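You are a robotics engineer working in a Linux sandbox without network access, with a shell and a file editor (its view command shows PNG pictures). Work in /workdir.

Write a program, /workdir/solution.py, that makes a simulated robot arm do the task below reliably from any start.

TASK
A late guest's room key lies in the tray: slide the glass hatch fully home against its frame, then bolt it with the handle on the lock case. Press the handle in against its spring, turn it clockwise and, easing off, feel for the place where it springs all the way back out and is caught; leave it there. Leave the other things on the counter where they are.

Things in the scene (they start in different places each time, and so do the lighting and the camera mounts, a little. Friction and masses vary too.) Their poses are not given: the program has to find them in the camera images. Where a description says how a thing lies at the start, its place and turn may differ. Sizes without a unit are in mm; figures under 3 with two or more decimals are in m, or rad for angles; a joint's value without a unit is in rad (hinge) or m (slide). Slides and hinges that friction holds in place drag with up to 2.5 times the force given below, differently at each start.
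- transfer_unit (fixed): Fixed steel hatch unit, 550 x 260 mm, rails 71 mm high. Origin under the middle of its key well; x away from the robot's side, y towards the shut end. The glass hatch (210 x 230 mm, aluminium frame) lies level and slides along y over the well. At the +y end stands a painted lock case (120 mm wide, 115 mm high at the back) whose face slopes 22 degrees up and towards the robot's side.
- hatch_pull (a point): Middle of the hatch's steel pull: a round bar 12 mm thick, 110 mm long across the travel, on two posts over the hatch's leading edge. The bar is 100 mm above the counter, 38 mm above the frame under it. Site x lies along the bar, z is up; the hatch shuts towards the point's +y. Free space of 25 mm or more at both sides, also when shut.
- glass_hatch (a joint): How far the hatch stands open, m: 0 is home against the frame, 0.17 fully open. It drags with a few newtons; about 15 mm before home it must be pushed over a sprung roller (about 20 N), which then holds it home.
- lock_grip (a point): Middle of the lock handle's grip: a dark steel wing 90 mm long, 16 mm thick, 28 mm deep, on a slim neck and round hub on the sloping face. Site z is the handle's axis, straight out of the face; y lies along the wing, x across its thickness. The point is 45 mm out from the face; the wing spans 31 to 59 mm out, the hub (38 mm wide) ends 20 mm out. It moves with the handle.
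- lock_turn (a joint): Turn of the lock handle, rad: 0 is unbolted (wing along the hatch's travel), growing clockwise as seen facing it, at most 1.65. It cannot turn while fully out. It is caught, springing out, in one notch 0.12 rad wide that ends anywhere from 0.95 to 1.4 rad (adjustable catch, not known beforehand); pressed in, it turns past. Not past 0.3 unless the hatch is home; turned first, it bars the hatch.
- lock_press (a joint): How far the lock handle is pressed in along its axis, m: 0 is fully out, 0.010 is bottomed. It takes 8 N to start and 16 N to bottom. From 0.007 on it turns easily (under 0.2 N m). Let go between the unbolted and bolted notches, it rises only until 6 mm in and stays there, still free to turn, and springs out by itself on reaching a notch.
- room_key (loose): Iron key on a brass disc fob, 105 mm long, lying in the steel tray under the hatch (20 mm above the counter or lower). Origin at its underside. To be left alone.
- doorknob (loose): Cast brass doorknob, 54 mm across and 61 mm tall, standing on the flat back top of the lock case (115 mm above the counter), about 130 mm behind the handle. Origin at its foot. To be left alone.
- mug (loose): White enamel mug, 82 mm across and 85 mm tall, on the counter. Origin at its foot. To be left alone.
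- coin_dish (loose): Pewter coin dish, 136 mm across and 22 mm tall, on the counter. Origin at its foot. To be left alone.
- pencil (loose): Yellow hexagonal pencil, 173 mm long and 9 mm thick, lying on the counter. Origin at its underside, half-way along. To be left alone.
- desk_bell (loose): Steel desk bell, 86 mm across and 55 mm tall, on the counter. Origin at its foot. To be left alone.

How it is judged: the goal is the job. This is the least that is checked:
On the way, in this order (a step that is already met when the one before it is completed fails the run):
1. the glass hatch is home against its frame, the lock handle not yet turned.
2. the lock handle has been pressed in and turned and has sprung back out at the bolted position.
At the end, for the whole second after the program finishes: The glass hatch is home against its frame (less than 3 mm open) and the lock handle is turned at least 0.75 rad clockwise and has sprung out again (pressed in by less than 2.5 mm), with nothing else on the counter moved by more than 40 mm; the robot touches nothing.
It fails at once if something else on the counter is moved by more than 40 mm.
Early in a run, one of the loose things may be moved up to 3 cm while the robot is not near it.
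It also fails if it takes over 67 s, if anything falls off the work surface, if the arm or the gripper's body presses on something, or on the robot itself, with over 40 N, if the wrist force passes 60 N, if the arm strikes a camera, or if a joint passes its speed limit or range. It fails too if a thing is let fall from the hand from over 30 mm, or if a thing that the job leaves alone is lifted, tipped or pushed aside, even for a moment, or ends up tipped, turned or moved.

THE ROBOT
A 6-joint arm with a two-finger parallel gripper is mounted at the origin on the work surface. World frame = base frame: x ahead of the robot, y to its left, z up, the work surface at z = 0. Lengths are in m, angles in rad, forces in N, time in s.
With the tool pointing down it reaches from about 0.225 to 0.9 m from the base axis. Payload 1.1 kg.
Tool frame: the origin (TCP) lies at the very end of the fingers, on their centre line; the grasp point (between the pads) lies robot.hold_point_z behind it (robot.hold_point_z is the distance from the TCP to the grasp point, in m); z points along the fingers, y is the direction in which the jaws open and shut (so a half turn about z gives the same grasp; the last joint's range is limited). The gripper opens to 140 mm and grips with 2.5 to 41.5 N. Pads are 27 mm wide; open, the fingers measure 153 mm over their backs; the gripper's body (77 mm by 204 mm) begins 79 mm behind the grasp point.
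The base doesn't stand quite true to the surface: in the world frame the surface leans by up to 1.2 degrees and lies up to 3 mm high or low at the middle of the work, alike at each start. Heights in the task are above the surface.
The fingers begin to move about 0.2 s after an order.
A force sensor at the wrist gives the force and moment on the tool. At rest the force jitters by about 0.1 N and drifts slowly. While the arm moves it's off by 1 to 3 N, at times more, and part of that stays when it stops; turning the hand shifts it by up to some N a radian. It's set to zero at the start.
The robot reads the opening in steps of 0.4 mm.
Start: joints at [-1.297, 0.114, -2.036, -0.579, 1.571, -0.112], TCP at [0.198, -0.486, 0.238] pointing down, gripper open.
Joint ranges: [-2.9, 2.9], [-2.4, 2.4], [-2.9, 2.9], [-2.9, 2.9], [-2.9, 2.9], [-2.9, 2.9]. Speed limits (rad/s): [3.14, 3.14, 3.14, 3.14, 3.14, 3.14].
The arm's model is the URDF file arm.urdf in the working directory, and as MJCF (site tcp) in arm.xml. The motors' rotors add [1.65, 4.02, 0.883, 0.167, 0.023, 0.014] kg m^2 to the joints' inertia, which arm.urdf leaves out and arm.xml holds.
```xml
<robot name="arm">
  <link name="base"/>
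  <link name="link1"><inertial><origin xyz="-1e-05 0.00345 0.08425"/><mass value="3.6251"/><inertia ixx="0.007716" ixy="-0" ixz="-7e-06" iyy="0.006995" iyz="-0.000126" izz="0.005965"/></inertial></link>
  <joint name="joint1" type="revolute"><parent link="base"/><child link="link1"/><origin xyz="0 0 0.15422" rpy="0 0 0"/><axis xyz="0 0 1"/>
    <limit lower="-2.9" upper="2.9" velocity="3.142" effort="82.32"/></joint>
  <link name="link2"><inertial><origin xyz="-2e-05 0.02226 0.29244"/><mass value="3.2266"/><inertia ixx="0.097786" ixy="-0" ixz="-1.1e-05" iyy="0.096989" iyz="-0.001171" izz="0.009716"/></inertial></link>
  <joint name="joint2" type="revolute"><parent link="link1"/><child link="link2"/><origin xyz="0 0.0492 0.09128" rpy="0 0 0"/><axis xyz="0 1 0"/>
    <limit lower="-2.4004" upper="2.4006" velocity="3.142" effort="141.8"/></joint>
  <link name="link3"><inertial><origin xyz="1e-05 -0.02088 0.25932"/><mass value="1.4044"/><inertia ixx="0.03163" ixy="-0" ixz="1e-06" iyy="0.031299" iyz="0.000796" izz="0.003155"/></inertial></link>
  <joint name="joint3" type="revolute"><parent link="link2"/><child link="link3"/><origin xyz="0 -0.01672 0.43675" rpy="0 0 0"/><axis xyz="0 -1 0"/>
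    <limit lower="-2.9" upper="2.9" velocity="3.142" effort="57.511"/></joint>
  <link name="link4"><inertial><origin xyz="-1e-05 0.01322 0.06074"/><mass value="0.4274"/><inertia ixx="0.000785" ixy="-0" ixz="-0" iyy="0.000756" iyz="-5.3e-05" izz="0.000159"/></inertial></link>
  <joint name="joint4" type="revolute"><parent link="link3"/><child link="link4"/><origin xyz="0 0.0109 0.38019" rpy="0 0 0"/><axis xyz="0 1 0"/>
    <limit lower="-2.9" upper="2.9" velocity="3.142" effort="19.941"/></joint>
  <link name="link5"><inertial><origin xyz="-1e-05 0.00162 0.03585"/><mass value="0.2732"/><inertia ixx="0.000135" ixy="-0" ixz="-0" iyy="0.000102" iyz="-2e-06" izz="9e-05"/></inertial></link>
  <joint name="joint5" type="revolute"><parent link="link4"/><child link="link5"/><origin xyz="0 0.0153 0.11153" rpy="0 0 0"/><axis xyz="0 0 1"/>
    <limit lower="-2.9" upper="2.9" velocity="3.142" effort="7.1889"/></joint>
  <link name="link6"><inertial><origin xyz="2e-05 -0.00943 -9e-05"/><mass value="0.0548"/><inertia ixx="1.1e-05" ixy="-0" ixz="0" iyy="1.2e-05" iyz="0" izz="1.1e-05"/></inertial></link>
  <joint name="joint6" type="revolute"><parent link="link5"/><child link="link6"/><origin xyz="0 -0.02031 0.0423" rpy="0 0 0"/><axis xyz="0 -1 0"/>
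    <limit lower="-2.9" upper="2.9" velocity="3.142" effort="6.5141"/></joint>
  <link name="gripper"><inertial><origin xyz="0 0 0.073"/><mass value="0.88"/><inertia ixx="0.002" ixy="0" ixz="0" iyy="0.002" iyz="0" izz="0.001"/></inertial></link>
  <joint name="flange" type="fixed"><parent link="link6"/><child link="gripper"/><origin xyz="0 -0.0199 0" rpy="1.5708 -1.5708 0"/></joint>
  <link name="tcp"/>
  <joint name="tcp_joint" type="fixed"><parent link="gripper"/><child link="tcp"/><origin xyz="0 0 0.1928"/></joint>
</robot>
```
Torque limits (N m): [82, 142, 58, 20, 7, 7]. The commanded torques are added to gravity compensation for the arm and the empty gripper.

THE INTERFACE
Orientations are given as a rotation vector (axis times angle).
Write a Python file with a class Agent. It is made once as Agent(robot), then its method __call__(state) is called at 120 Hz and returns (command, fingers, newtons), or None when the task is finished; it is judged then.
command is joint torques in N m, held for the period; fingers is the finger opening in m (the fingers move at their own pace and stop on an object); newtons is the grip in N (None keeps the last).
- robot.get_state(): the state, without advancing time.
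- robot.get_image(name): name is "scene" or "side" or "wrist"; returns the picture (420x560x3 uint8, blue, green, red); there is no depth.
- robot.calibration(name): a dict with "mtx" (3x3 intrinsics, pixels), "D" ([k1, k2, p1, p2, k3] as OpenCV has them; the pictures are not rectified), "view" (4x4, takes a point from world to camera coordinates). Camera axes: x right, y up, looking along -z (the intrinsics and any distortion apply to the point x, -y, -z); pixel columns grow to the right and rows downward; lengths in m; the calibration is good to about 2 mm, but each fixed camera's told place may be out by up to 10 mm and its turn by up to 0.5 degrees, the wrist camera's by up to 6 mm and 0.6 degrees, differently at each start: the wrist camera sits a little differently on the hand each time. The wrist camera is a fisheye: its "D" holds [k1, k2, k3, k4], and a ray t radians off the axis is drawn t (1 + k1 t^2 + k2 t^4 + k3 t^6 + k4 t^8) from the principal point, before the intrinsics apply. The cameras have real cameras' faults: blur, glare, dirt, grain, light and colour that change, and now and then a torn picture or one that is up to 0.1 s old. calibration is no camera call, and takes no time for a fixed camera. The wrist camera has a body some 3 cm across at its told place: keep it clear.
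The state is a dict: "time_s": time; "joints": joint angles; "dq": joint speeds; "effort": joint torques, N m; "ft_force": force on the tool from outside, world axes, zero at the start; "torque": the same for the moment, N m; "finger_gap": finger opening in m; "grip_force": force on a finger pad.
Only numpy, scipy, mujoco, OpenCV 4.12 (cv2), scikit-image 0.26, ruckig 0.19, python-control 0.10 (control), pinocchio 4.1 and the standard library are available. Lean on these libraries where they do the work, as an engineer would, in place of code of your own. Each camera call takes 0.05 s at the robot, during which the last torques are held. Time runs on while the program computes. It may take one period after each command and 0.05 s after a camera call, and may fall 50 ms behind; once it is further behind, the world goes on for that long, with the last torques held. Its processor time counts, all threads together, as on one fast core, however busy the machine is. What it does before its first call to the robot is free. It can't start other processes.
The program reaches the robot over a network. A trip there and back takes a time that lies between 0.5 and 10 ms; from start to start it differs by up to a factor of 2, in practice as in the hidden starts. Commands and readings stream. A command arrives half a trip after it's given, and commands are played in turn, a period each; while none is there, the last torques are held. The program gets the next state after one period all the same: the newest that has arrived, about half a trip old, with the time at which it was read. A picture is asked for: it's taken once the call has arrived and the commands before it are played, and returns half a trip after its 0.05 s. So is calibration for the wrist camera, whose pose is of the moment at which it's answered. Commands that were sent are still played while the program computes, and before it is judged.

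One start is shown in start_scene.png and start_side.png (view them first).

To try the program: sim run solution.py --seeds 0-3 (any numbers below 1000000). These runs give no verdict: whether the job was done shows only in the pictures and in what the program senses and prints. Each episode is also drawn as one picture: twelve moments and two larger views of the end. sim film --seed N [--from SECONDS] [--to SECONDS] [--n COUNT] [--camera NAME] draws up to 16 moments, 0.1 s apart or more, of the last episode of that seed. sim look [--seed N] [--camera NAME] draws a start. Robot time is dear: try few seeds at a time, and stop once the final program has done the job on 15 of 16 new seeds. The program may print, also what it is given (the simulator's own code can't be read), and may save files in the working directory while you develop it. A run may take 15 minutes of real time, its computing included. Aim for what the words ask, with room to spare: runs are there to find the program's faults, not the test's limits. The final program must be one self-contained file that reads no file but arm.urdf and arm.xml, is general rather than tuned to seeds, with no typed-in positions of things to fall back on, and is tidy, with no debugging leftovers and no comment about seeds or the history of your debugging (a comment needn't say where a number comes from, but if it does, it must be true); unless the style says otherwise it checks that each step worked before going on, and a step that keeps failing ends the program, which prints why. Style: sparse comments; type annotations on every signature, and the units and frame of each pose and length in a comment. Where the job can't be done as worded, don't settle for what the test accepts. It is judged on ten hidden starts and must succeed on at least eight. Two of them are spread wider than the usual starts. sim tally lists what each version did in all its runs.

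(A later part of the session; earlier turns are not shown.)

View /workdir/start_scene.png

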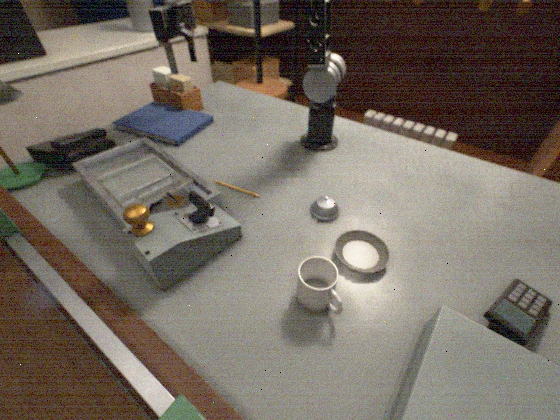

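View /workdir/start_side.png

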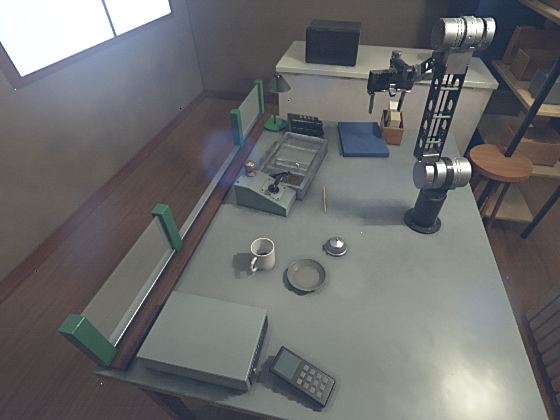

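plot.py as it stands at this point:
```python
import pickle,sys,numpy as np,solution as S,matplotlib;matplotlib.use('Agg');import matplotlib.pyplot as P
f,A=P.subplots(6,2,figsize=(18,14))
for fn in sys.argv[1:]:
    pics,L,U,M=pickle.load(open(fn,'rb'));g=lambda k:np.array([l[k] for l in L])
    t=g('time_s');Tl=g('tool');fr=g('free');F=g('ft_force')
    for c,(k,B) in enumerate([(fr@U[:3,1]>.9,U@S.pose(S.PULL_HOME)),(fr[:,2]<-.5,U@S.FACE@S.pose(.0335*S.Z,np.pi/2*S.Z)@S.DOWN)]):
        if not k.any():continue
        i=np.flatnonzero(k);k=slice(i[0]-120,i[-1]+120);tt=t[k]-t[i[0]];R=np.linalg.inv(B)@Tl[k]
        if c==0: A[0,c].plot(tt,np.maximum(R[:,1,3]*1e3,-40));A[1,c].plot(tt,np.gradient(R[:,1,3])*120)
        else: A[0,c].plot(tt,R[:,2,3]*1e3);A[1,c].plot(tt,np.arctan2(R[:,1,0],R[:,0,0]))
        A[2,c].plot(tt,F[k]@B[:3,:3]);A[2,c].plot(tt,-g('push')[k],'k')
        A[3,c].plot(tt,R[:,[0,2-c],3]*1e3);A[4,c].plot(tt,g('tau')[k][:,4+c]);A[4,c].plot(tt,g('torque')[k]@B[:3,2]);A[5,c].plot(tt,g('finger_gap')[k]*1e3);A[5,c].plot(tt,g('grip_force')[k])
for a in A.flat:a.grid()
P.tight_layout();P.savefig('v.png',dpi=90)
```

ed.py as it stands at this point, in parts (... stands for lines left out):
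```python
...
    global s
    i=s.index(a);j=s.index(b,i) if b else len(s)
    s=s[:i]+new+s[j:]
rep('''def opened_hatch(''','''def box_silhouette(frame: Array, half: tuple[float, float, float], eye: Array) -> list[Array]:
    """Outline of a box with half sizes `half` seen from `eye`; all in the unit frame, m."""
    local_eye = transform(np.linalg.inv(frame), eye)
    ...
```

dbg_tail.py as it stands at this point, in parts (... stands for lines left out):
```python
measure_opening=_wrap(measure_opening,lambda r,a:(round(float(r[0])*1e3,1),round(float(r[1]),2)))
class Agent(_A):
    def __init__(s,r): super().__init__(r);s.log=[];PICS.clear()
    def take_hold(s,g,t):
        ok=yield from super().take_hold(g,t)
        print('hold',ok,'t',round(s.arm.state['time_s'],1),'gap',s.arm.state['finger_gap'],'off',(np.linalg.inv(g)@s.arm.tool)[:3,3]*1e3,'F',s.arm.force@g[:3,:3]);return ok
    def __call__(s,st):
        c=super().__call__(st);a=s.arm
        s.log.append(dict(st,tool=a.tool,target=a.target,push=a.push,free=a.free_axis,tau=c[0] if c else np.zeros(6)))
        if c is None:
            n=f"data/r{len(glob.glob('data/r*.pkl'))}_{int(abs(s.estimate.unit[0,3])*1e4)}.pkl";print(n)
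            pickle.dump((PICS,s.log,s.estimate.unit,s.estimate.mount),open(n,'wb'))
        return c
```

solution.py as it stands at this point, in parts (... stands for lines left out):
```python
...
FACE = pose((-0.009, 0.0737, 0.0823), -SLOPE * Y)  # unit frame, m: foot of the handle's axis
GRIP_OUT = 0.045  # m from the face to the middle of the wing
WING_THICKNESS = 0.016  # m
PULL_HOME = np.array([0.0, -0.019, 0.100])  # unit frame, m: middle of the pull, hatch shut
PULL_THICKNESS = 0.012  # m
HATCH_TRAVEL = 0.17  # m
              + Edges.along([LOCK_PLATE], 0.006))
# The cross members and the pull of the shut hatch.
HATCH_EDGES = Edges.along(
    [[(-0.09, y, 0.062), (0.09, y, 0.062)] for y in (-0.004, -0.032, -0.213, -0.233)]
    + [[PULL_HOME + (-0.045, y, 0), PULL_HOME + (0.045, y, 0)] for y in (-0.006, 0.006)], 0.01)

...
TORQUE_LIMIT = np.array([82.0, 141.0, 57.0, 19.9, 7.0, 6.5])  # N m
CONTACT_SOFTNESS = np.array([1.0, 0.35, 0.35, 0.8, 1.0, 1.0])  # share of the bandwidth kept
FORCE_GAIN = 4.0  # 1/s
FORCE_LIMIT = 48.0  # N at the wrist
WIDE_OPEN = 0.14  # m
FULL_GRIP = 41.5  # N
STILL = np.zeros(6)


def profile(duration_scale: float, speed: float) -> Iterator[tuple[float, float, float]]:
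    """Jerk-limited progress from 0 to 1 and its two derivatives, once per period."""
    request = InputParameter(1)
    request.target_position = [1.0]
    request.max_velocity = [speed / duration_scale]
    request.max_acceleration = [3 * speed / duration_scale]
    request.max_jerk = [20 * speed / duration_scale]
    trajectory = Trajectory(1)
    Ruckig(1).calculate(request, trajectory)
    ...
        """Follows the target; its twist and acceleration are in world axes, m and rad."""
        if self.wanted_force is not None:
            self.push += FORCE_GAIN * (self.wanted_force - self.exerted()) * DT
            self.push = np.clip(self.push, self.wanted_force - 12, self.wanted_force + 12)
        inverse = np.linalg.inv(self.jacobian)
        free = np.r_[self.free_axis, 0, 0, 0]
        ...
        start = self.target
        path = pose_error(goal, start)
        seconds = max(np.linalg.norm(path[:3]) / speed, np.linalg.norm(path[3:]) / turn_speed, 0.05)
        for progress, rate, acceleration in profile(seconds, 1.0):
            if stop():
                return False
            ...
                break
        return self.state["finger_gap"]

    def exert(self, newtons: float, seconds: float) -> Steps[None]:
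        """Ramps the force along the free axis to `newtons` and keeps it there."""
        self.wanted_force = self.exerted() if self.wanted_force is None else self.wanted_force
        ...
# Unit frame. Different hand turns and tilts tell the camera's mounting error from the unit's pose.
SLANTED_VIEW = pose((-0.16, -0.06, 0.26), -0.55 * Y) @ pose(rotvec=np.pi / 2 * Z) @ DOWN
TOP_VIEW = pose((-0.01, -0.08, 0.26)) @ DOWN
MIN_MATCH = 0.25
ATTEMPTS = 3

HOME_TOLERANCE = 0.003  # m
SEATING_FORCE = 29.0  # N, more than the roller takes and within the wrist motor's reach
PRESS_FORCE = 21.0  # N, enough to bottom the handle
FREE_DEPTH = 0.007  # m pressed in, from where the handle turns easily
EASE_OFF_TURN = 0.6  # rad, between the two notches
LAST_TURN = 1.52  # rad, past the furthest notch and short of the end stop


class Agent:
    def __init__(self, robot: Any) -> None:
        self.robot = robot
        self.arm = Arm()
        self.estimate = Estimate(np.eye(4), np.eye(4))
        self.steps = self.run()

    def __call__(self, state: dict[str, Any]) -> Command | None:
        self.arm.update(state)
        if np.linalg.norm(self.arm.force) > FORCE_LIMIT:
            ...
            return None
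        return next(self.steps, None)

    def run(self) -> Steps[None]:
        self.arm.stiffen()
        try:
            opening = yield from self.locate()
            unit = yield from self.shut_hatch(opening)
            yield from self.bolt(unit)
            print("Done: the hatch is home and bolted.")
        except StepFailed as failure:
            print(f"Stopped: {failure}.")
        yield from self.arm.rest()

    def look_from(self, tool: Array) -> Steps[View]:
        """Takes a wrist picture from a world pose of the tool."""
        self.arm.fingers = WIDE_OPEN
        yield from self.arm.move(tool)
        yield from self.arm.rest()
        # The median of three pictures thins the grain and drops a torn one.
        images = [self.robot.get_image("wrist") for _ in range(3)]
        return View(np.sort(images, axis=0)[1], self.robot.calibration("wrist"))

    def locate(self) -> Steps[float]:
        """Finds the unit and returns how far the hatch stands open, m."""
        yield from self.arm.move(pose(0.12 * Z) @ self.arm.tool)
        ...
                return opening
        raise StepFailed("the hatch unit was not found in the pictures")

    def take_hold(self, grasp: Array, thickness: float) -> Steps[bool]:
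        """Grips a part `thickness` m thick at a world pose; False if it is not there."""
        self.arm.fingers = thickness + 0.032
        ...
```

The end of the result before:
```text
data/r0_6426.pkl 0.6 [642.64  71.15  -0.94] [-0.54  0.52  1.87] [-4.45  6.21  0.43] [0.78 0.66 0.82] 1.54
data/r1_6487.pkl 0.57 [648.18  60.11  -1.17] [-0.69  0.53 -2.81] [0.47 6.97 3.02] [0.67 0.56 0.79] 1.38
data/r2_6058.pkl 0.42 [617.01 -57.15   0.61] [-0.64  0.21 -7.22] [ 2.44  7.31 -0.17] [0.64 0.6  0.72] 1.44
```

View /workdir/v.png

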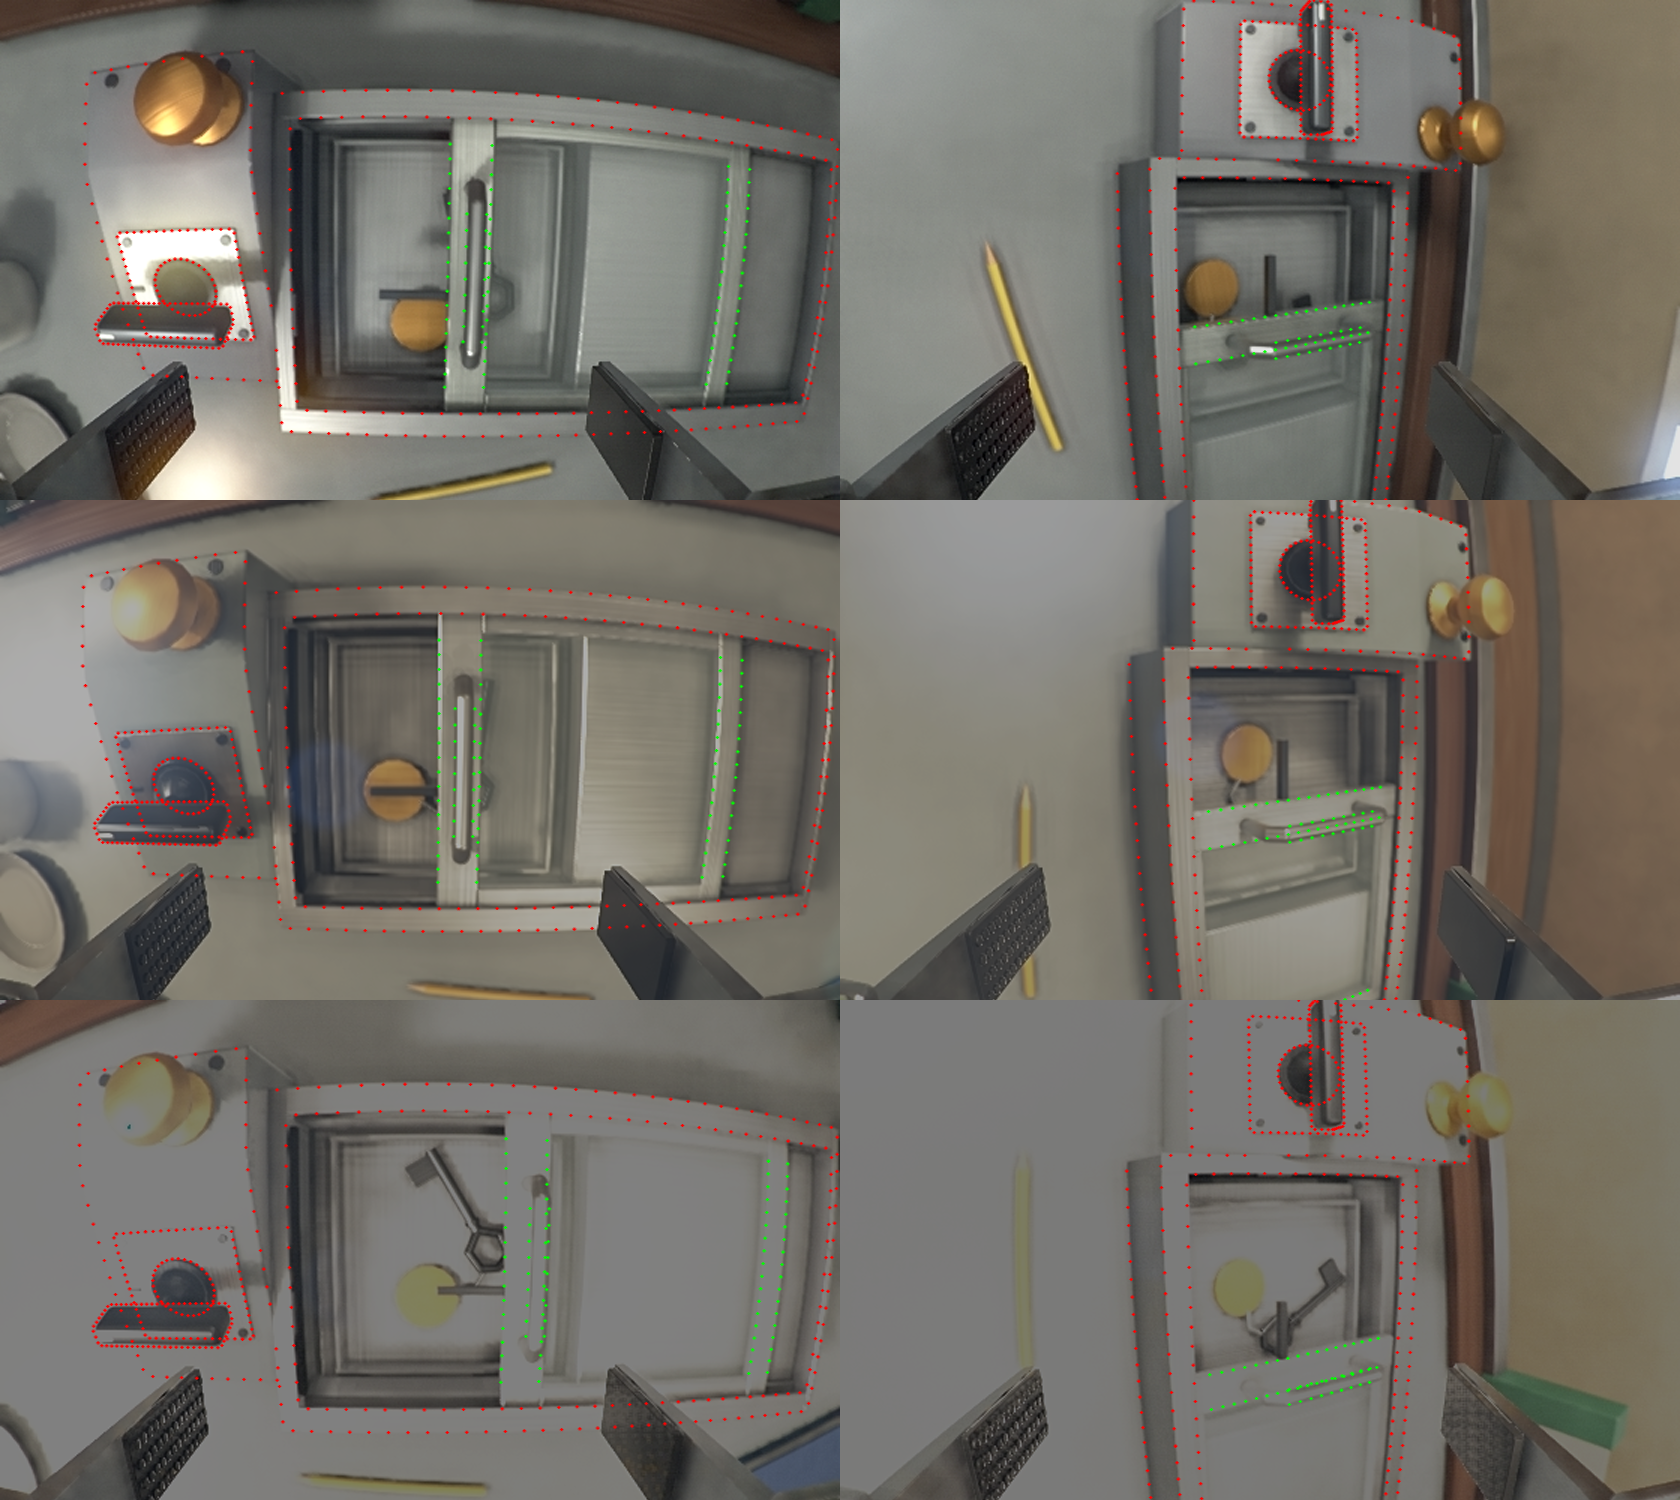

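```bash
cd /workdir; cat solution.py dbg_tail.py > dbg.py; sim run dbg.py --seeds 0,2; python plot.py data/r[34]_*.pkl
```

View /workdir/v.png

```text
seed 0: ran (34.28 s, 0.78 s of it while the program computed)
  peaks (forces smoothed over 0.04 s; joint_speed as a share of its limit): {'wrist_N': 34.14, 'joint_speed': 0.42}
  printed:
    search_unit (array([608.84, -55.25,   0.  ]), 0.42)
    refine_unit (array([616.9 , -56.82,   0.08]), array([-0.69,  0.29, -7.14]), array([ 2.74,  7.62, -0.39]), array([0.64, 0.6 , 0.71]))
    measure_opening (141.0, 0.75)
    hold True t 11.7 gap 0.01143 off [ 0.06  0.68 -0.39] F [2.1  1.67 2.06]
    measure_opening (1.0, 0.83)
    hold True t 23.6 gap 0.016002 off [-0.01  0.46 -0.06] F [-0.36  2.51  2.49]
    Done: the hatch is home and bolted.
    data/r3_6168.pkl
seed 2: ran (32.89 s, 0.97 s of it while the program computed)
  peaks (forces smoothed over 0.04 s; joint_speed as a share of its limit): {'wrist_N': 38.1, 'joint_speed': 0.39}
  printed:
    search_unit (array([640.84,  56.75,   0.  ]), 0.57)
    refine_unit (array([648.35,  60.13,  -1.4 ]), array([-0.68,  0.54, -2.8 ]), array([0.29, 7.26, 2.83]), array([0.67, 0.57, 0.77]))
    measure_opening (98.0, 0.84)
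    hold True t 12.0 gap 0.01143 off [ 0.06  0.1  -0.29] F [2.53 0.86 1.5 ]
    measure_opening (1.0, 0.86)
    hold True t 23.5 gap 0.016002 off [-0.51 -0.65  0.05] F [-0.56 -3.86 -5.81]
    Done: the hatch is home and bolted.
    data/r4_6483.pkl
seed 0 drawn, picture: /workdir/pics/film_7_0.png
seed 2 drawn, picture: /workdir/pics/film_7_2.png
2 run
```

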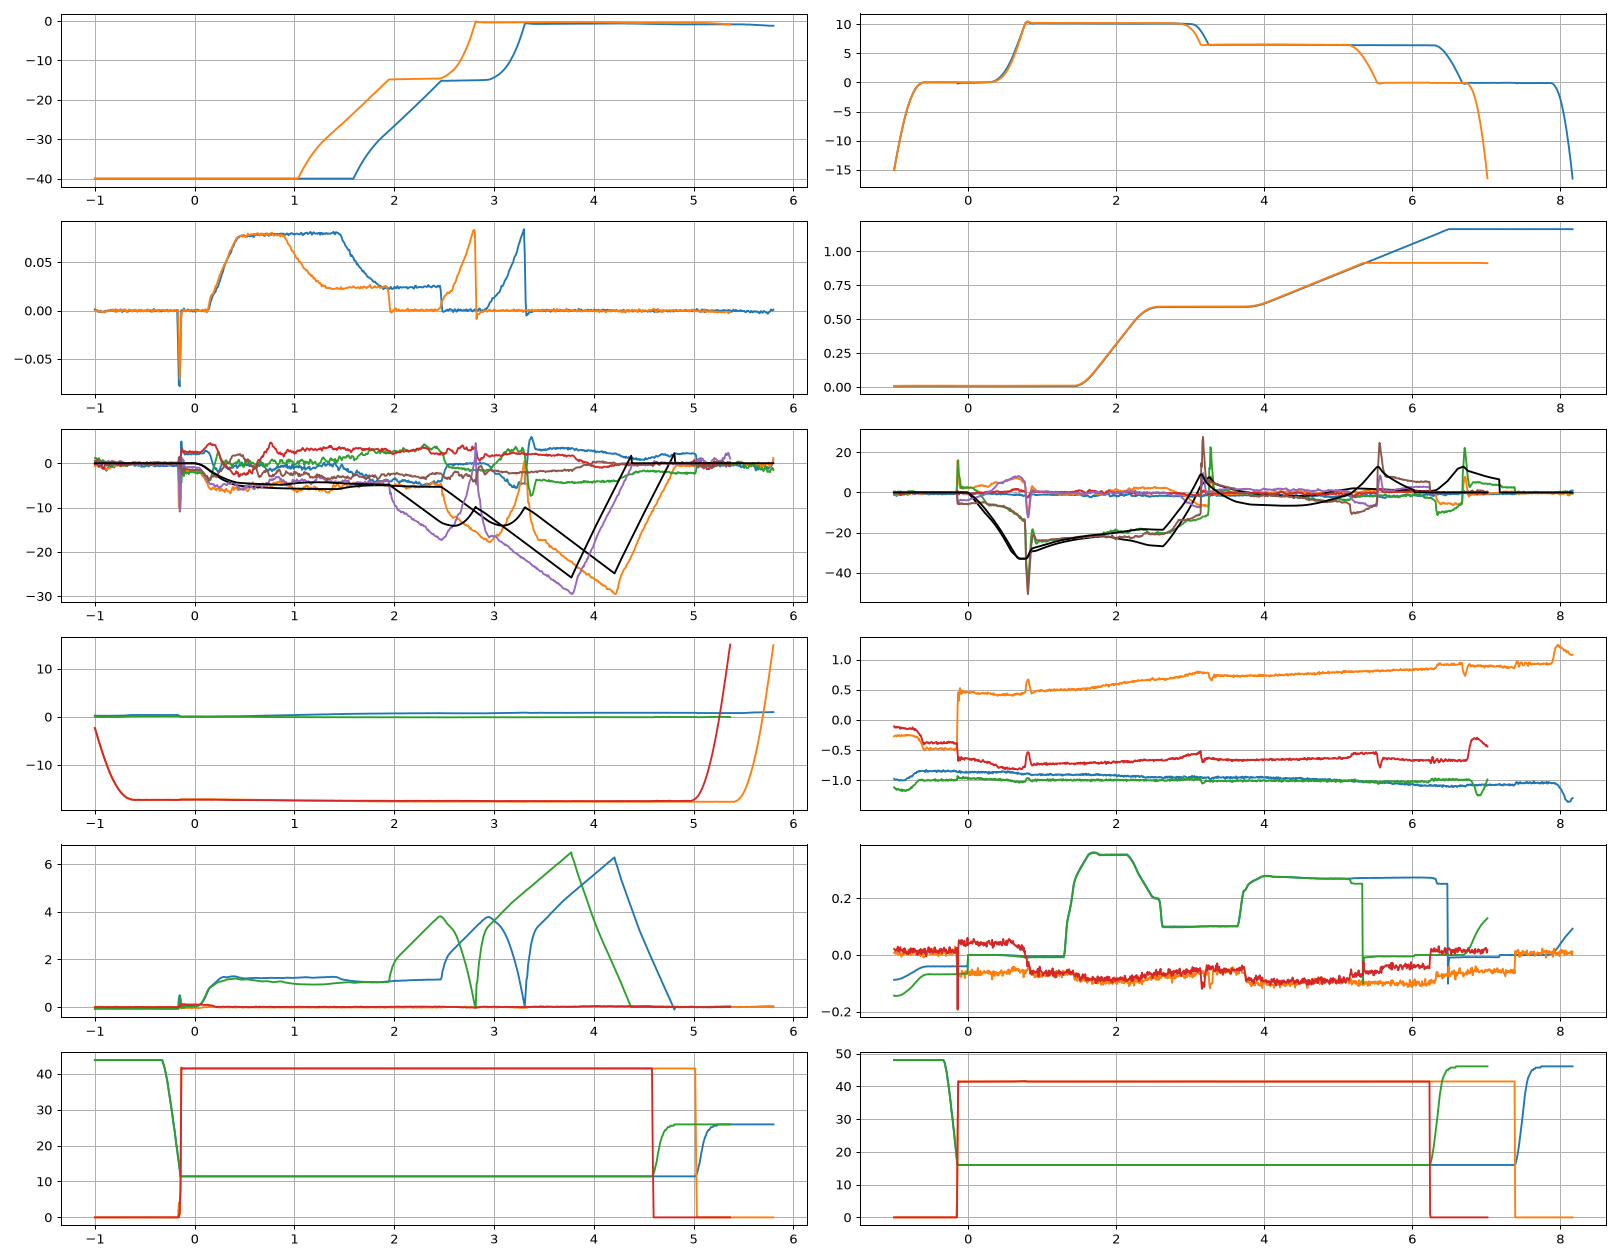

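```bash
cd /workdir; cat > ed2.py <<'E'
exec(open('ed.py').read().split("rep('''def opened_hatch(")[0])
rep("[0.0, -0.019, 0.100]","[0.0, -0.0195, 0.100]")
rep("(-0.004, -0.032, -0.213, -0.233)","(-0.0045, -0.0325, -0.2135, -0.2335)")
rep("self.wanted_force - 12, self.wanted_force + 12","self.wanted_force - 9, self.wanted_force + 9")
rep('''    def exert(self''','''    def advance(self, speed: Callable[[], float], gain: float, newtons: float) -> Steps[None]:
        """Moves along the free axis at `speed` m/s until the force on the way reaches `newtons`.

        The push grows by `gain` N for each m that the tool lags behind.
        """
        self.wanted_force = None
        for period in range(round(6 / DT)):
            wanted = speed() * min(1.0, period * DT / 0.3)
            if np.sign(wanted) * (self.exerted() - newtons) > 0 or abs(self.push) > PUSH_LIMIT:
                return
            actual = (self.jacobian[:3] @ self.state["dq"]) @ self.free_axis
            self.push += gain * (wanted - actual) * DT
            yield self.command(np.r_[wanted * self.free_axis, 0, 0, 0])

    def exert(self''')
rep("FORCE_LIMIT = 48.0","PUSH_LIMIT = 32.0  # N\nFORCE_LIMIT = 52.0")
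rep("HOME_TOLERANCE = 0.003  # m","HOME_TOLERANCE = 0.004  # m as seen in a picture; a hatch stopped by the roller shows about 0.015")
rep("PRESS_FORCE = 21.0  # N, enough to bottom the handle","PRESS_FORCE = 20.0  # N, enough to bottom the handle\nLIGHT_FORCE = 2.0  # N, far below the handle's spring")
between("    def run(self)","    def look_from",'''    def run(self) -> Steps[None]:
        self.arm.stiffen()
        for attempt in range(1, ATTEMPTS + 1):
            try:
                estimate, opening = yield from self.locate()
                unit = yield from self.shut_hatch(estimate, opening)
                yield from self.bolt(unit)
            except StepFailed as failure:
                print(f"Attempt {attempt} failed: {failure}.")
            else:
                print("Done: the hatch is home and bolted.")
                break
        else:
            print("Stopped: the job could not be done.")
        yield from self.arm.rest()

''')
rep("        self.estimate = Estimate(np.eye(4), np.eye(4))\n","")
between("    def locate","    def take_hold",'''    def locate(self) -> Steps[tuple[Estimate, float]]:
        """Finds the unit, and how far its hatch stands open, m."""
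        yield from self.arm.move(pose(0.12 * Z) @ self.arm.target)
        for bearing in OVERVIEW_BEARINGS:
            overview = pose(rotvec=bearing * Z) @ OVERVIEW
            wide = yield from self.look_from(overview)
            rough, match = search_unit(wide, overview[:3, 3])
            if match < MIN_MATCH:
                continue
            slanted = yield from self.look_from(rough @ SLANTED_VIEW)
            top = yield from self.look_from(rough @ TOP_VIEW)
            views = [wide, top, slanted]
            estimate = refine_unit(views, rough)
            fit = min(estimate.quality(view, view.edges_of(rough)) for view in views)
            opening, match = measure_opening(views, estimate)
            if min(fit, match) >= MIN_FIT:
                return estimate, opening
        raise StepFailed("the hatch unit was not found in the pictures")

''')
rep("MIN_MATCH = 0.25\n","MIN_MATCH = 0.2  # edge agreement needed of the rough search\nMIN_FIT = 0.33  # and of a close fit\n")
between("    def take_hold",None,'''    def take_hold(self, grasp: Array, thickness: float, name: str) -> Steps[None]:
        """Grips a part `thickness` m thick with the tool at a world pose."""
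        opening = self.arm.fingers = thickness + 0.03
        yield from self.arm.move(grasp @ pose(-0.06 * Z))
        yield from self.arm.set_fingers(opening)
        if (yield from self.arm.approach(grasp)):
            gap = yield from self.arm.set_fingers(0.0)
            if abs(gap - thickness) < 0.004:
                return
        yield from self.let_go(opening)
        raise StepFailed(f"the {name} was not where it was seen")

    def let_go(self, opening: float) -> Steps[None]:
        """Opens the fingers to `opening` m and backs away along them."""
        self.arm.stiffen()
        yield from self.arm.set_fingers(opening)
        yield from self.arm.move(self.arm.target @ pose(-0.08 * Z), 0.15)

    def shut_hatch(self, estimate: Estimate, opening: float) -> Steps[Array]:
        """Shuts the hatch from `opening` m; returns the unit's world pose, corrected by touch."""
        arm, unit = self.arm, estimate.unit
        axis = unit[:3, 1]
        # The bar sits deep between the pads, which shortens its lever on the wrist.
        home = unit @ pose(PULL_HOME) @ DOWN @ pose((self.robot.hold_point_z + 0.006) * Z)

        def remaining() -> float:
            return pose_error(home, arm.tool)[:3] @ axis

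        yield from self.take_hold(pose(-opening * axis) @ home, PULL_THICKNESS, "hatch's pull")
        arm.comply(axis)
        yield from arm.advance(lambda: np.clip(2.5 * (remaining() - 0.02), 0.025, 0.08),
                               700, SEATING_FORCE)
        yield from arm.exert(LIGHT_FORCE, 0.6)
        touched = pose(-remaining() * axis) @ unit
        yield from self.let_go(PULL_THICKNESS + 0.014)
        view = yield from self.look_from(unit @ TOP_VIEW)
        opening, match = measure_opening([view], estimate)
        if match < MIN_FIT or opening > HOME_TOLERANCE:
            raise StepFailed(f"the hatch is not seen home (about {opening * 1000:.0f} mm open)")
        return touched

    def bolt(self, unit: Array) -> Steps[None]:
        """Bolts the hatch of the unit at a world pose, and lets go of the handle."""
        grasp = unit @ FACE @ pose((GRIP_OUT - self.robot.hold_point_z) * Z, np.pi / 2 * Z) @ DOWN
        yield from self.take_hold(grasp, WING_THICKNESS, "lock handle")
        handle = Handle(self.arm, grasp[:3, 2])
        try:
            yield from handle.press()
            yield from handle.turn_to(EASE_OFF_TURN)
            yield from handle.ease_off()
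            yield from handle.feel_for_notch()
        except StepFailed:
            yield from handle.turn_back()
            yield from self.let_go(WING_THICKNESS + 0.03)
            raise
        yield from self.let_go(WING_THICKNESS + 0.03)
''')
rep('''class Agent:
''','''class Handle:
    """The lock handle in the gripper's hold, which began with it unturned and fully out."""

    def __init__(self, arm: Arm, axis: Array) -> None:
        self.arm = arm
        self.axis = axis  # world direction into the lock
        self.start = arm.tool  # world pose, m
        arm.comply(axis)

    def depth(self) -> float:
        """How far it is pressed in, m."""
        return pose_error(self.arm.tool, self.start)[:3] @ self.axis

    def angle(self) -> float:
        """How far it is turned clockwise, rad."""
        return pose_error(self.arm.tool, self.start)[3:] @ self.axis

    def turned(self, angle: float) -> Array:
        """World pose of the tool with the handle turned by `angle` rad."""
        return self.start @ pose(rotvec=angle * self.start[:3, :3].T @ self.axis)

    def jammed(self) -> bool:
        return abs(pose_error(self.arm.target, self.arm.tool)[3:] @ self.axis) > 0.18

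    def press(self) -> Steps[None]:
        yield from self.arm.advance(lambda: 0.009, 2500, PRESS_FORCE)
        yield from self.arm.exert(PRESS_FORCE, 0.3)
        if self.depth() < FREE_DEPTH:
            raise StepFailed("the lock handle would not press in")

    def turn_to(self, angle: float) -> Steps[None]:
        if not (yield from self.arm.move(self.turned(angle), turn_speed=0.7, stop=self.jammed)):
            raise StepFailed("the lock handle would not turn")

    def ease_off(self) -> Steps[None]:
        yield from self.arm.advance(lambda: -0.008, 2500, LIGHT_FORCE)
        yield from self.arm.exert(LIGHT_FORCE, 0.4)

    def feel_for_notch(self) -> Steps[None]:
        """Turns the eased handle slowly, to and fro if need be, until it springs right out."""
        ledge = self.depth()  # m
        for end, speed in ((LAST_TURN, 0.2), (EASE_OFF_TURN, 0.15), (LAST_TURN, 0.1)):
            yield from self.arm.move(self.turned(end), turn_speed=speed,
                                     stop=lambda: ledge - self.depth() > 0.002 or self.jammed())
            # No twist is left on the handle, so that it cannot bind in the notch.
            self.arm.target = self.turned(self.angle())
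            yield from self.arm.exert(LIGHT_FORCE, 0.4)
            yield from self.arm.exert(-LIGHT_FORCE, 0.4)
            if ledge - self.depth() > 0.0045 and self.angle() > FIRST_TURN:
                return
        raise StepFailed("the lock handle did not spring out at the bolted position")

    def turn_back(self) -> Steps[None]:
        """Leaves the handle unbolted, ready for another attempt."""
        yield from self.arm.advance(lambda: 0.009, 2500, PRESS_FORCE)
        yield from self.arm.move(self.turned(0.0), turn_speed=0.7)
        yield from self.ease_off()


class Agent:
''')
rep("LAST_TURN = 1.52","FIRST_TURN = 0.78  # rad, just short of the nearest bolted notch\nLAST_TURN = 1.52")
rep('''def profile(duration_scale: float, speed: float) -> Iterator[tuple[float, float, float]]:
    """Jerk-limited progress from 0 to 1 and its two derivatives, once per period."""''','''def profile(seconds: float) -> Iterator[tuple[float, float, float]]:
    """Jerk-limited progress from 0 to 1 and its two derivatives, once per period.

    `seconds` is how long the whole way would take at top speed.
    """''')
s=s.replace("[speed / duration_scale]","[1 / seconds]").replace("* speed / duration_scale","/ seconds").replace("profile(seconds, 1.0)","profile(seconds)")
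open('solution.py','w').write(s)
s=open('dbg_tail.py').read()
rep("def take_hold(s,g,t):","def take_hold(s,g,t,n):");rep("take_hold(g,t)","take_hold(g,t,n)")
s=s.replace("s.estimate.","s.est.")
rep("    def __call__","    def shut_hatch(s,e,o):\n        s.est=e;u=yield from super().shut_hatch(e,o);print('touch',(np.linalg.inv(e.unit)@u)[1,3]*1e3);return u\n    def __call__")
rep("s.log=[];","s.log=[];s.est=Estimate(np.eye(4),np.eye(4));")
open('dbg_tail.py','w').write(s)
E
python ed2.py; cat solution.py dbg_tail.py > dbg.py; sim run dbg.py --seeds 3-6; python plot.py $(ls -t data/r*.pkl | head -4)
```

View /workdir/v.png

```text
seed 3: ran (36.54 s, 0.87 s of it while the program computed)
  peaks (forces smoothed over 0.04 s; joint_speed as a share of its limit): {'wrist_N': 29.75, 'joint_speed': 0.44}
  printed:
    search_unit (array([636.84, -83.25,   0.  ]), 0.51)
    refine_unit (array([638.96, -83.4 ,   1.88]), array([-0.74,  0.62,  3.12]), array([-0.07,  2.3 , -0.16]), array([0.66, 0.67, 0.77]))
    measure_opening (93.0, 0.79)
    hold None t 12.0 gap 0.01143 off [ 0.42 -0.79 -0.29] F [2.13 0.86 2.17]
    measure_opening (0.0, 0.93)
    touch -0.058684407090586754
    hold None t 23.3 gap 0.016002 off [-0.27 -0.14  0.  ] F [-0.04  1.88  4.07]
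    Done: the hatch is home and bolted.
    data/r5_6389.pkl
seed 4: ran (35.0 s, 0.8 s of it while the program computed)
  peaks (forces smoothed over 0.04 s; joint_speed as a share of its limit): {'wrist_N': 28.92, 'joint_speed': 0.39}
  printed:
    search_unit (array([600.84, 108.75,   0.  ]), 0.48)
    refine_unit (array([600.69, 109.79,  -2.72]), array([-0.71,  0.5 , -1.24]), array([0.43, 0.98, 3.11]), array([0.74, 0.65, 0.76]))
    measure_opening (116.0, 0.8)
    hold None t 11.9 gap 0.01143 off [ 0.11 -0.22 -0.22] F [3.65 0.7  2.62]
    measure_opening (-1.0, 0.9)
    touch 0.1999538905868431
    hold None t 23.5 gap 0.016002 off [-0.97  0.26 -0.06] F [0.46 2.67 3.75]
    Done: the hatch is home and bolted.
    data/r6_6006.pkl
seed 5: ran (35.12 s, 0.82 s of it while the program computed)
  peaks (forces smoothed over 0.04 s; joint_speed as a share of its limit): {'wrist_N': 28.73, 'joint_speed': 0.39}
  printed:
    search_unit (array([612.84, 124.75,   0.  ]), 0.52)
    refine_unit (array([612.08, 128.93,  -2.24]), array([-0.88,  0.47, -2.23]), array([ 1.77, -0.14,  2.28]), array([0.78, 0.65, 0.8 ]))
    measure_opening (155.0, 0.82)
    hold None t 11.9 gap 0.01143 off [ 0.09 -0.1  -0.24] F [2.4  1.05 1.6 ]
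    measure_opening (0.0, 0.91)
    touch 0.05024385790827757
    hold None t 24.1 gap 0.016002 off [-0.72 -1.3   0.31] F [-1.61 -4.46 -5.93]
    Done: the hatch is home and bolted.
    data/r7_6120.pkl
seed 6: ran (35.81 s, 0.79 s of it while the program computed)
  peaks (forces smoothed over 0.04 s; joint_speed as a share of its limit): {'wrist_N': 30.06, 'joint_speed': 0.44}
  printed:
    search_unit (array([604.84, -11.25,   0.  ]), 0.62)
    refine_unit (array([609.95, -11.62,  -0.75]), array([-0.46,  0.85,  5.98]), array([ 2.05,  5.06, -4.51]), array([0.74, 0.71, 0.71]))
    measure_opening (100.0, 0.69)
    hold None t 12.0 gap 0.01143 off [ 0.27 -0.17 -0.35] F [1.63 1.1  1.56]
    measure_opening (0.0, 0.79)
    touch 0.07543839949085418
    hold None t 23.4 gap 0.016002 off [-0.57  0.07  0.01] F [-0.32  1.32  3.92]
    Done: the hatch is home and bolted.
    data/r8_6099.pkl
seed 3 drawn, picture: /workdir/pics/film_11_3.png
seed 4 drawn, picture: /workdir/pics/film_11_4.png
seed 5 drawn, picture: /workdir/pics/film_11_5.png
seed 6 drawn, picture: /workdir/pics/film_11_6.png
4 run
```

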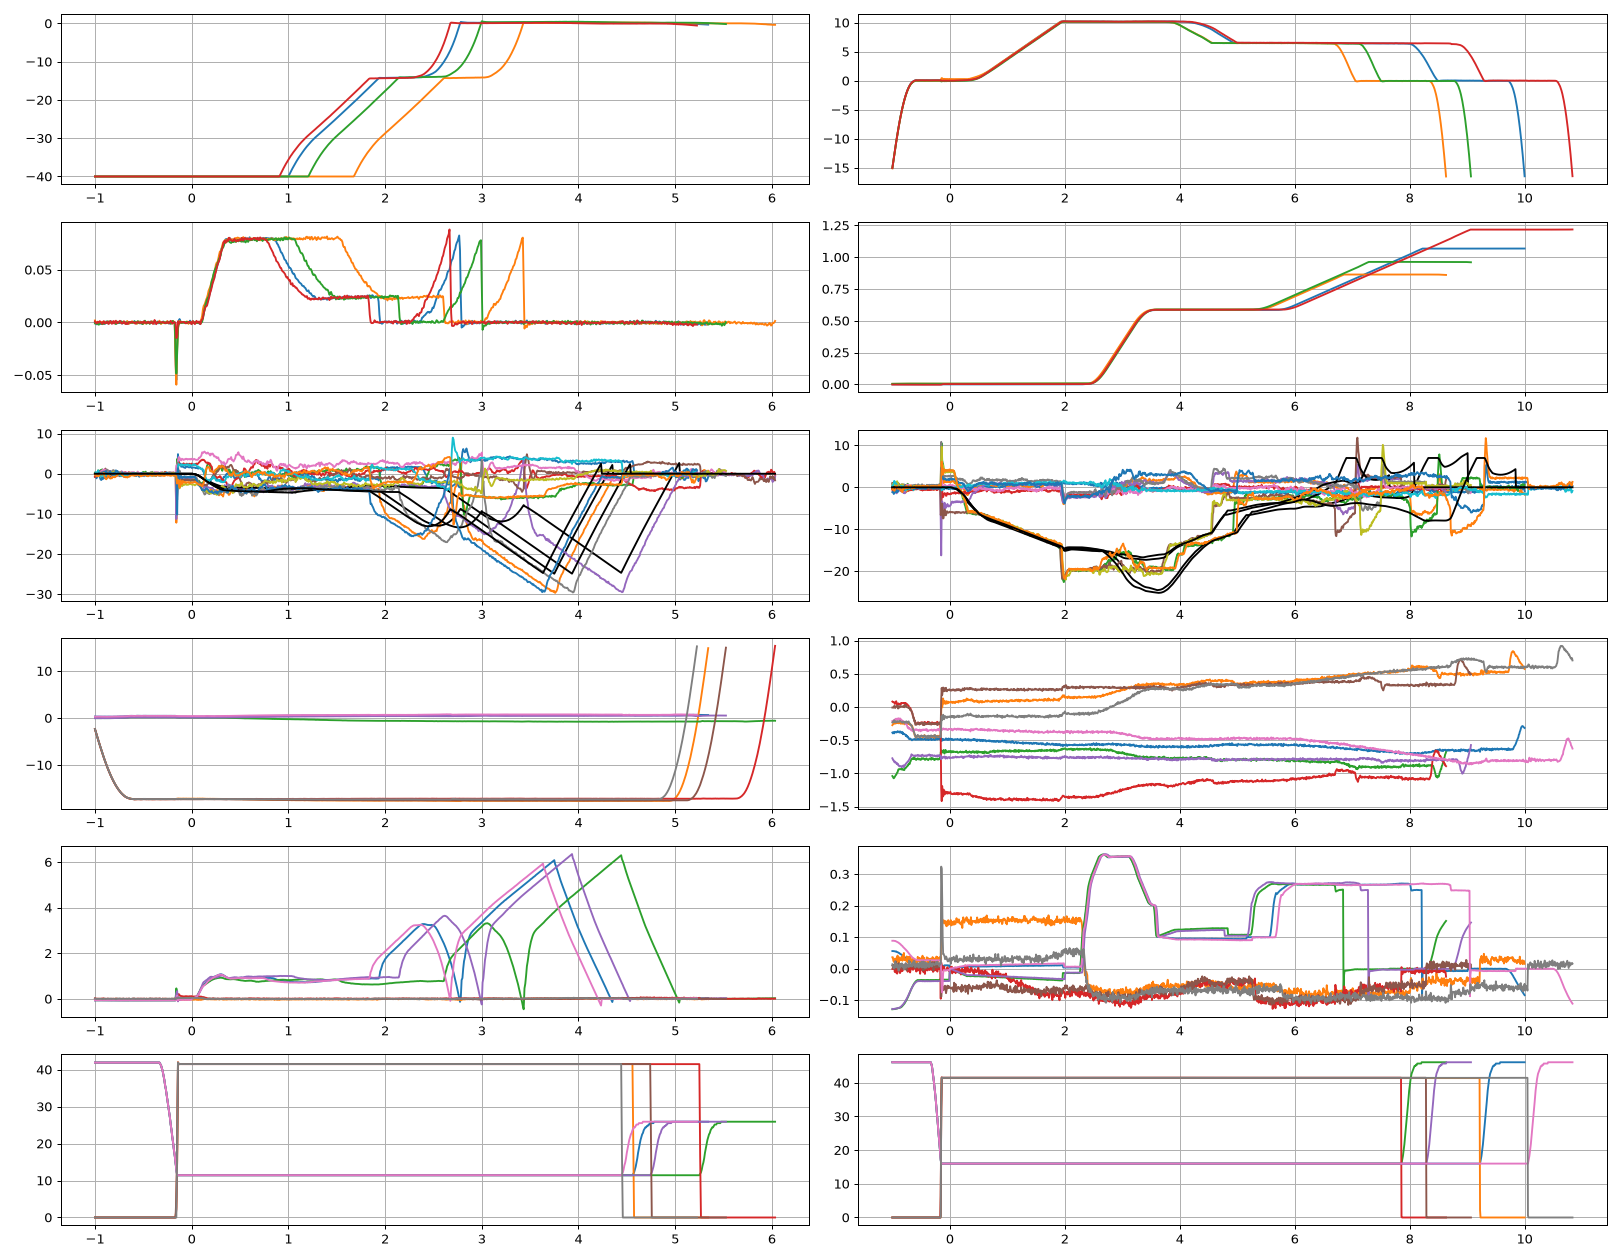

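View /workdir/pics/film_11_5.png

```bash
cd /workdir; cat > t4.py <<'E'
import pickle,sys,glob,time,numpy as np,cv2,solution as S
from multiprocessing import Pool
np.set_printoptions(precision=1,suppress=True,linewidth=170)
def job(fn):
    pics,L,U,M=pickle.load(open(fn,'rb'));rng=np.random.default_rng(0);out=[]
    for mode in ('none','noise','blur','clip','dark'):
        dM=S.pose(rng.uniform(-.003,.003,3),rng.uniform(-.005,.005,3))
        def f(im,cal):
            im=im.astype(np.float32)
            if mode=='noise':im=im+rng.normal(0,14,im.shape)
            if mode=='blur':im=cv2.GaussianBlur(im,(0,0),1.8)+rng.normal(0,3,im.shape)
            if mode=='clip':im=np.minimum(im,np.percentile(im[:330],40))+rng.normal(0,1.5,im.shape)
            if mode=='dark':im=im*.2+rng.normal(0,3,im.shape)
            return S.View(np.clip(im,0,255).astype(np.uint8),dict(cal,view=cal['view'] if mode=='none' else dM@cal['view']))
        vs=[f(*pics[i]) for i in (0,2,1)]
        r,m=S.search_unit(vs[0],(S.pose(rotvec=-.2*S.Z)@S.OVERVIEW)[:3,3]);e=S.refine_unit(vs,r)
        op,q=S.measure_opening(vs,e);os_=np.arange(-.006,.178,.002)
        sec=max(np.mean([e.quality(v,S.opened_hatch(o)) for v in vs]) for o in os_ if abs(o-op)>.008)
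        h,hq=S.measure_opening([f(*pics[3])],e)
        out.append(f"{fn} {mode:6} rough {m:.2f} {(r-U)[:2,3]*1e3} err {((e.unit-U)@S.FACE)[:3,3]*1e3} fit {min(e.quality(v,v.edges_of(r)) for v in vs):.2f} op {op*1e3:.0f} {q:.2f}/{sec:.2f} home {h*1e3:.0f} {hq:.2f}")
    return '\n'.join(out)
with Pool(4) as p: print('\n'.join(p.map(job,sys.argv[1:])))
E
OMP_NUM_THREADS=1 OPENBLAS_NUM_THREADS=1 python t4.py data/r[0345678]_*
```

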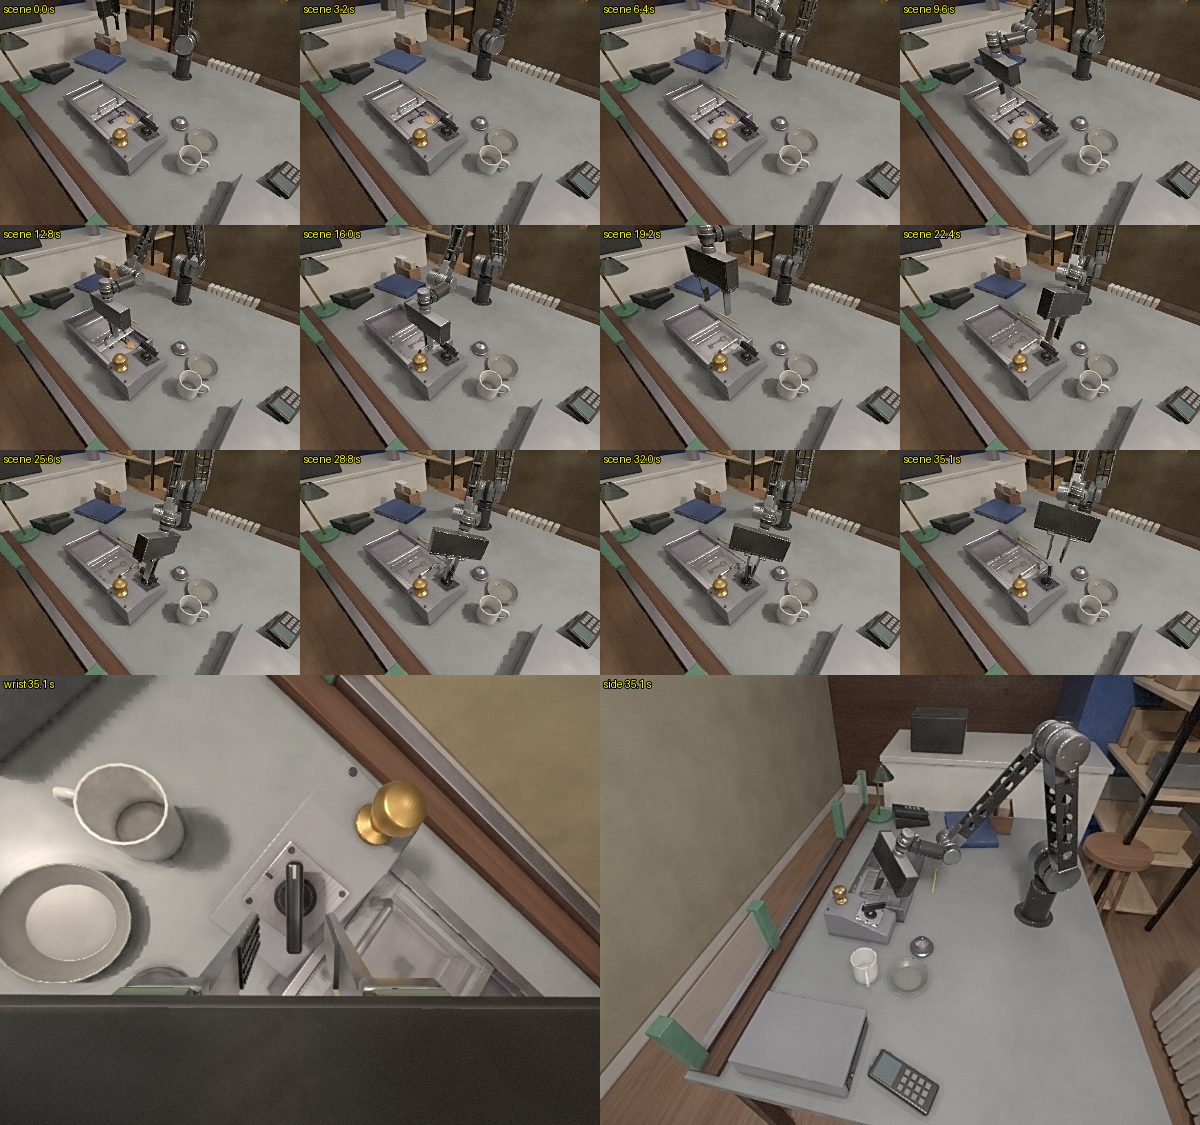

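```text
data/r0_6426.pkl none   rough 0.60 [-5.8  5.5] err [-0.1 -0.   0.4] fit 0.66 op 102 0.83/0.46 home 0 0.92
data/r0_6426.pkl noise  rough 0.54 [-13.8   5.5] err [-0.3  0.4 -0.8] fit 0.47 op 102 0.56/0.28 home 0 0.73
data/r0_6426.pkl blur   rough 0.54 [-9.8  9.5] err [-0.1  0.2 -0.5] fit 0.54 op 102 0.64/0.39 home 0 0.83
data/r0_6426.pkl clip   rough 0.44 [14.2  9.5] err [ 0.7 -1.1  1.3] fit 0.31 op 101 0.54/0.49 home -1 0.59
data/r0_6426.pkl dark   rough 0.50 [-5.8  5.5] err [-0.8 -0.2  1.4] fit 0.46 op 102 0.53/0.26 home 0 0.69
data/r3_6168.pkl none   rough 0.42 [-8.1  1.6] err [0. 0. 0.] fit 0.60 op 141 0.76/0.56 home 0 0.84
data/r3_6168.pkl noise  rough 0.34 [-8.1  1.6] err [-0.5  0.3 -0.7] fit 0.42 op 141 0.39/0.33 home 0 0.58
data/r3_6168.pkl blur   rough 0.38 [  7.9 -10.4] err [ 0.   0.3 -1.3] fit 0.48 op 140 0.55/0.43 home 0 0.71
data/r3_6168.pkl clip   rough 0.45 [ 3.9 -2.4] err [-0.3 -0.1 -0.2] fit 0.43 op 140 0.48/0.45 home 0 0.62
data/r3_6168.pkl dark   rough 0.34 [ 11.9 -14.4] err [-0.7 -0.3  0.9] fit 0.41 op 141 0.36/0.31 home 0 0.57
data/r4_6483.pkl none   rough 0.57 [-7.5 -3.4] err [0. 0. 0.] fit 0.57 op 98 0.84/0.43 home 0 0.87
data/r4_6483.pkl noise  rough 0.47 [-11.5  -3.4] err [-0.2  0.3 -0.5] fit 0.36 op 98 0.66/0.31 home 0 0.74
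data/r4_6483.pkl blur   rough 0.48 [-11.5  -3.4] err [-0.1  0.2 -0.7] fit 0.43 op 98 0.72/0.42 home 0 0.78
data/r4_6483.pkl clip   rough 0.37 [-3.5  0.6] err [ 0.2  0.1 -1.9] fit 0.40 op -5 0.52/0.51 home 0 0.69
data/r4_6483.pkl dark   rough 0.49 [-7.5 -3.4] err [-0.3 -0.2  1.2] fit 0.34 op 98 0.63/0.28 home 0 0.73
data/r5_6389.pkl none   rough 0.51 [-2.1  0.1] err [0. 0. 0.] fit 0.66 op 93 0.79/0.51 home 0 0.93
data/r5_6389.pkl noise  rough 0.45 [-6.1  0.1] err [-0.9 -0.  -0.1] fit 0.48 op 92 0.62/0.34 home 0 0.80
data/r5_6389.pkl blur   rough 0.45 [-6.1  4.1] err [ 0.1  0.3 -1.7] fit 0.50 op 92 0.73/0.42 home 0 0.85
data/r5_6389.pkl clip   rough 0.55 [-18.1   4.1] err [-0.4 -0.1 -0.6] fit 0.55 op 92 0.49/0.43 home 0 0.77
data/r5_6389.pkl dark   rough 0.44 [-2.1  4.1] err [-0.8 -0.5  1.9] fit 0.47 op 92 0.61/0.31 home 0 0.79
data/r6_6006.pkl none   rough 0.48 [ 0.1 -1. ] err [0. 0. 0.] fit 0.65 op 116 0.80/0.43 home -1 0.90
data/r6_6006.pkl noise  rough 0.42 [-11.9  -1. ] err [ 0.6 -0.1 -0.2] fit 0.48 op 115 0.56/0.31 home -1 0.72
data/r6_6006.pkl blur   rough 0.44 [-3.9  3. ] err [ 0.6 -0.3  0.3] fit 0.54 op 115 0.68/0.40 home -1 0.82
data/r6_6006.pkl clip   rough 0.40 [8.1 3. ] err [ 0.1 -0.4  3. ] fit 0.49 op 116 0.50/0.46 home -1 0.45
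data/r6_6006.pkl dark   rough 0.44 [-3.9 -1. ] err [ 0.  -0.7  1.9] fit 0.48 op 115 0.55/0.30 home -1 0.69
data/r7_6120.pkl none   rough 0.52 [ 0.8 -4.2] err [0. 0. 0.] fit 0.65 op 155 0.82/0.49 home 0 0.91
data/r7_6120.pkl noise  rough 0.45 [-3.2 -4.2] err [-0.   0.2 -0.5] fit 0.48 op 155 0.61/0.34 home 0 0.79
data/r7_6120.pkl blur   rough 0.45 [-3.2 -0.2] err [-0.3  0.2 -1.2] fit 0.52 op 154 0.71/0.46 home 0 0.85
data/r7_6120.pkl clip   rough 0.44 [ 12.8 -20.2] err [ 0.6  0.5 -2.9] fit 0.52 op 156 0.55/0.51 home 0 0.57
data/r7_6120.pkl dark   rough 0.44 [ 0.8 -4.2] err [-0.3 -0.1  0.9] fit 0.46 op 155 0.58/0.29 home 0 0.78
data/r8_6099.pkl none   rough 0.62 [-5.1  0.4] err [0. 0. 0.] fit 0.71 op 100 0.69/0.42 home 0 0.79
data/r8_6099.pkl noise  rough 0.53 [-9.1  0.4] err [-0.7 -0.1  0.4] fit 0.53 op 100 0.47/0.32 home 0 0.57
data/r8_6099.pkl blur   rough 0.53 [-9.1  4.4] err [ 0.1 -0.2  0.5] fit 0.57 op 100 0.56/0.40 home 0 0.74
data/r8_6099.pkl clip   rough 0.37 [10.9  8.4] err [ 3.4 -1.1  3.4] fit 0.38 op 101 0.44/0.40 home -1 0.43
data/r8_6099.pkl dark   rough 0.51 [-5.1  0.4] err [-0.3 -0.1  0.5] fit 0.52 op 100 0.44/0.30 home 0 0.56
```

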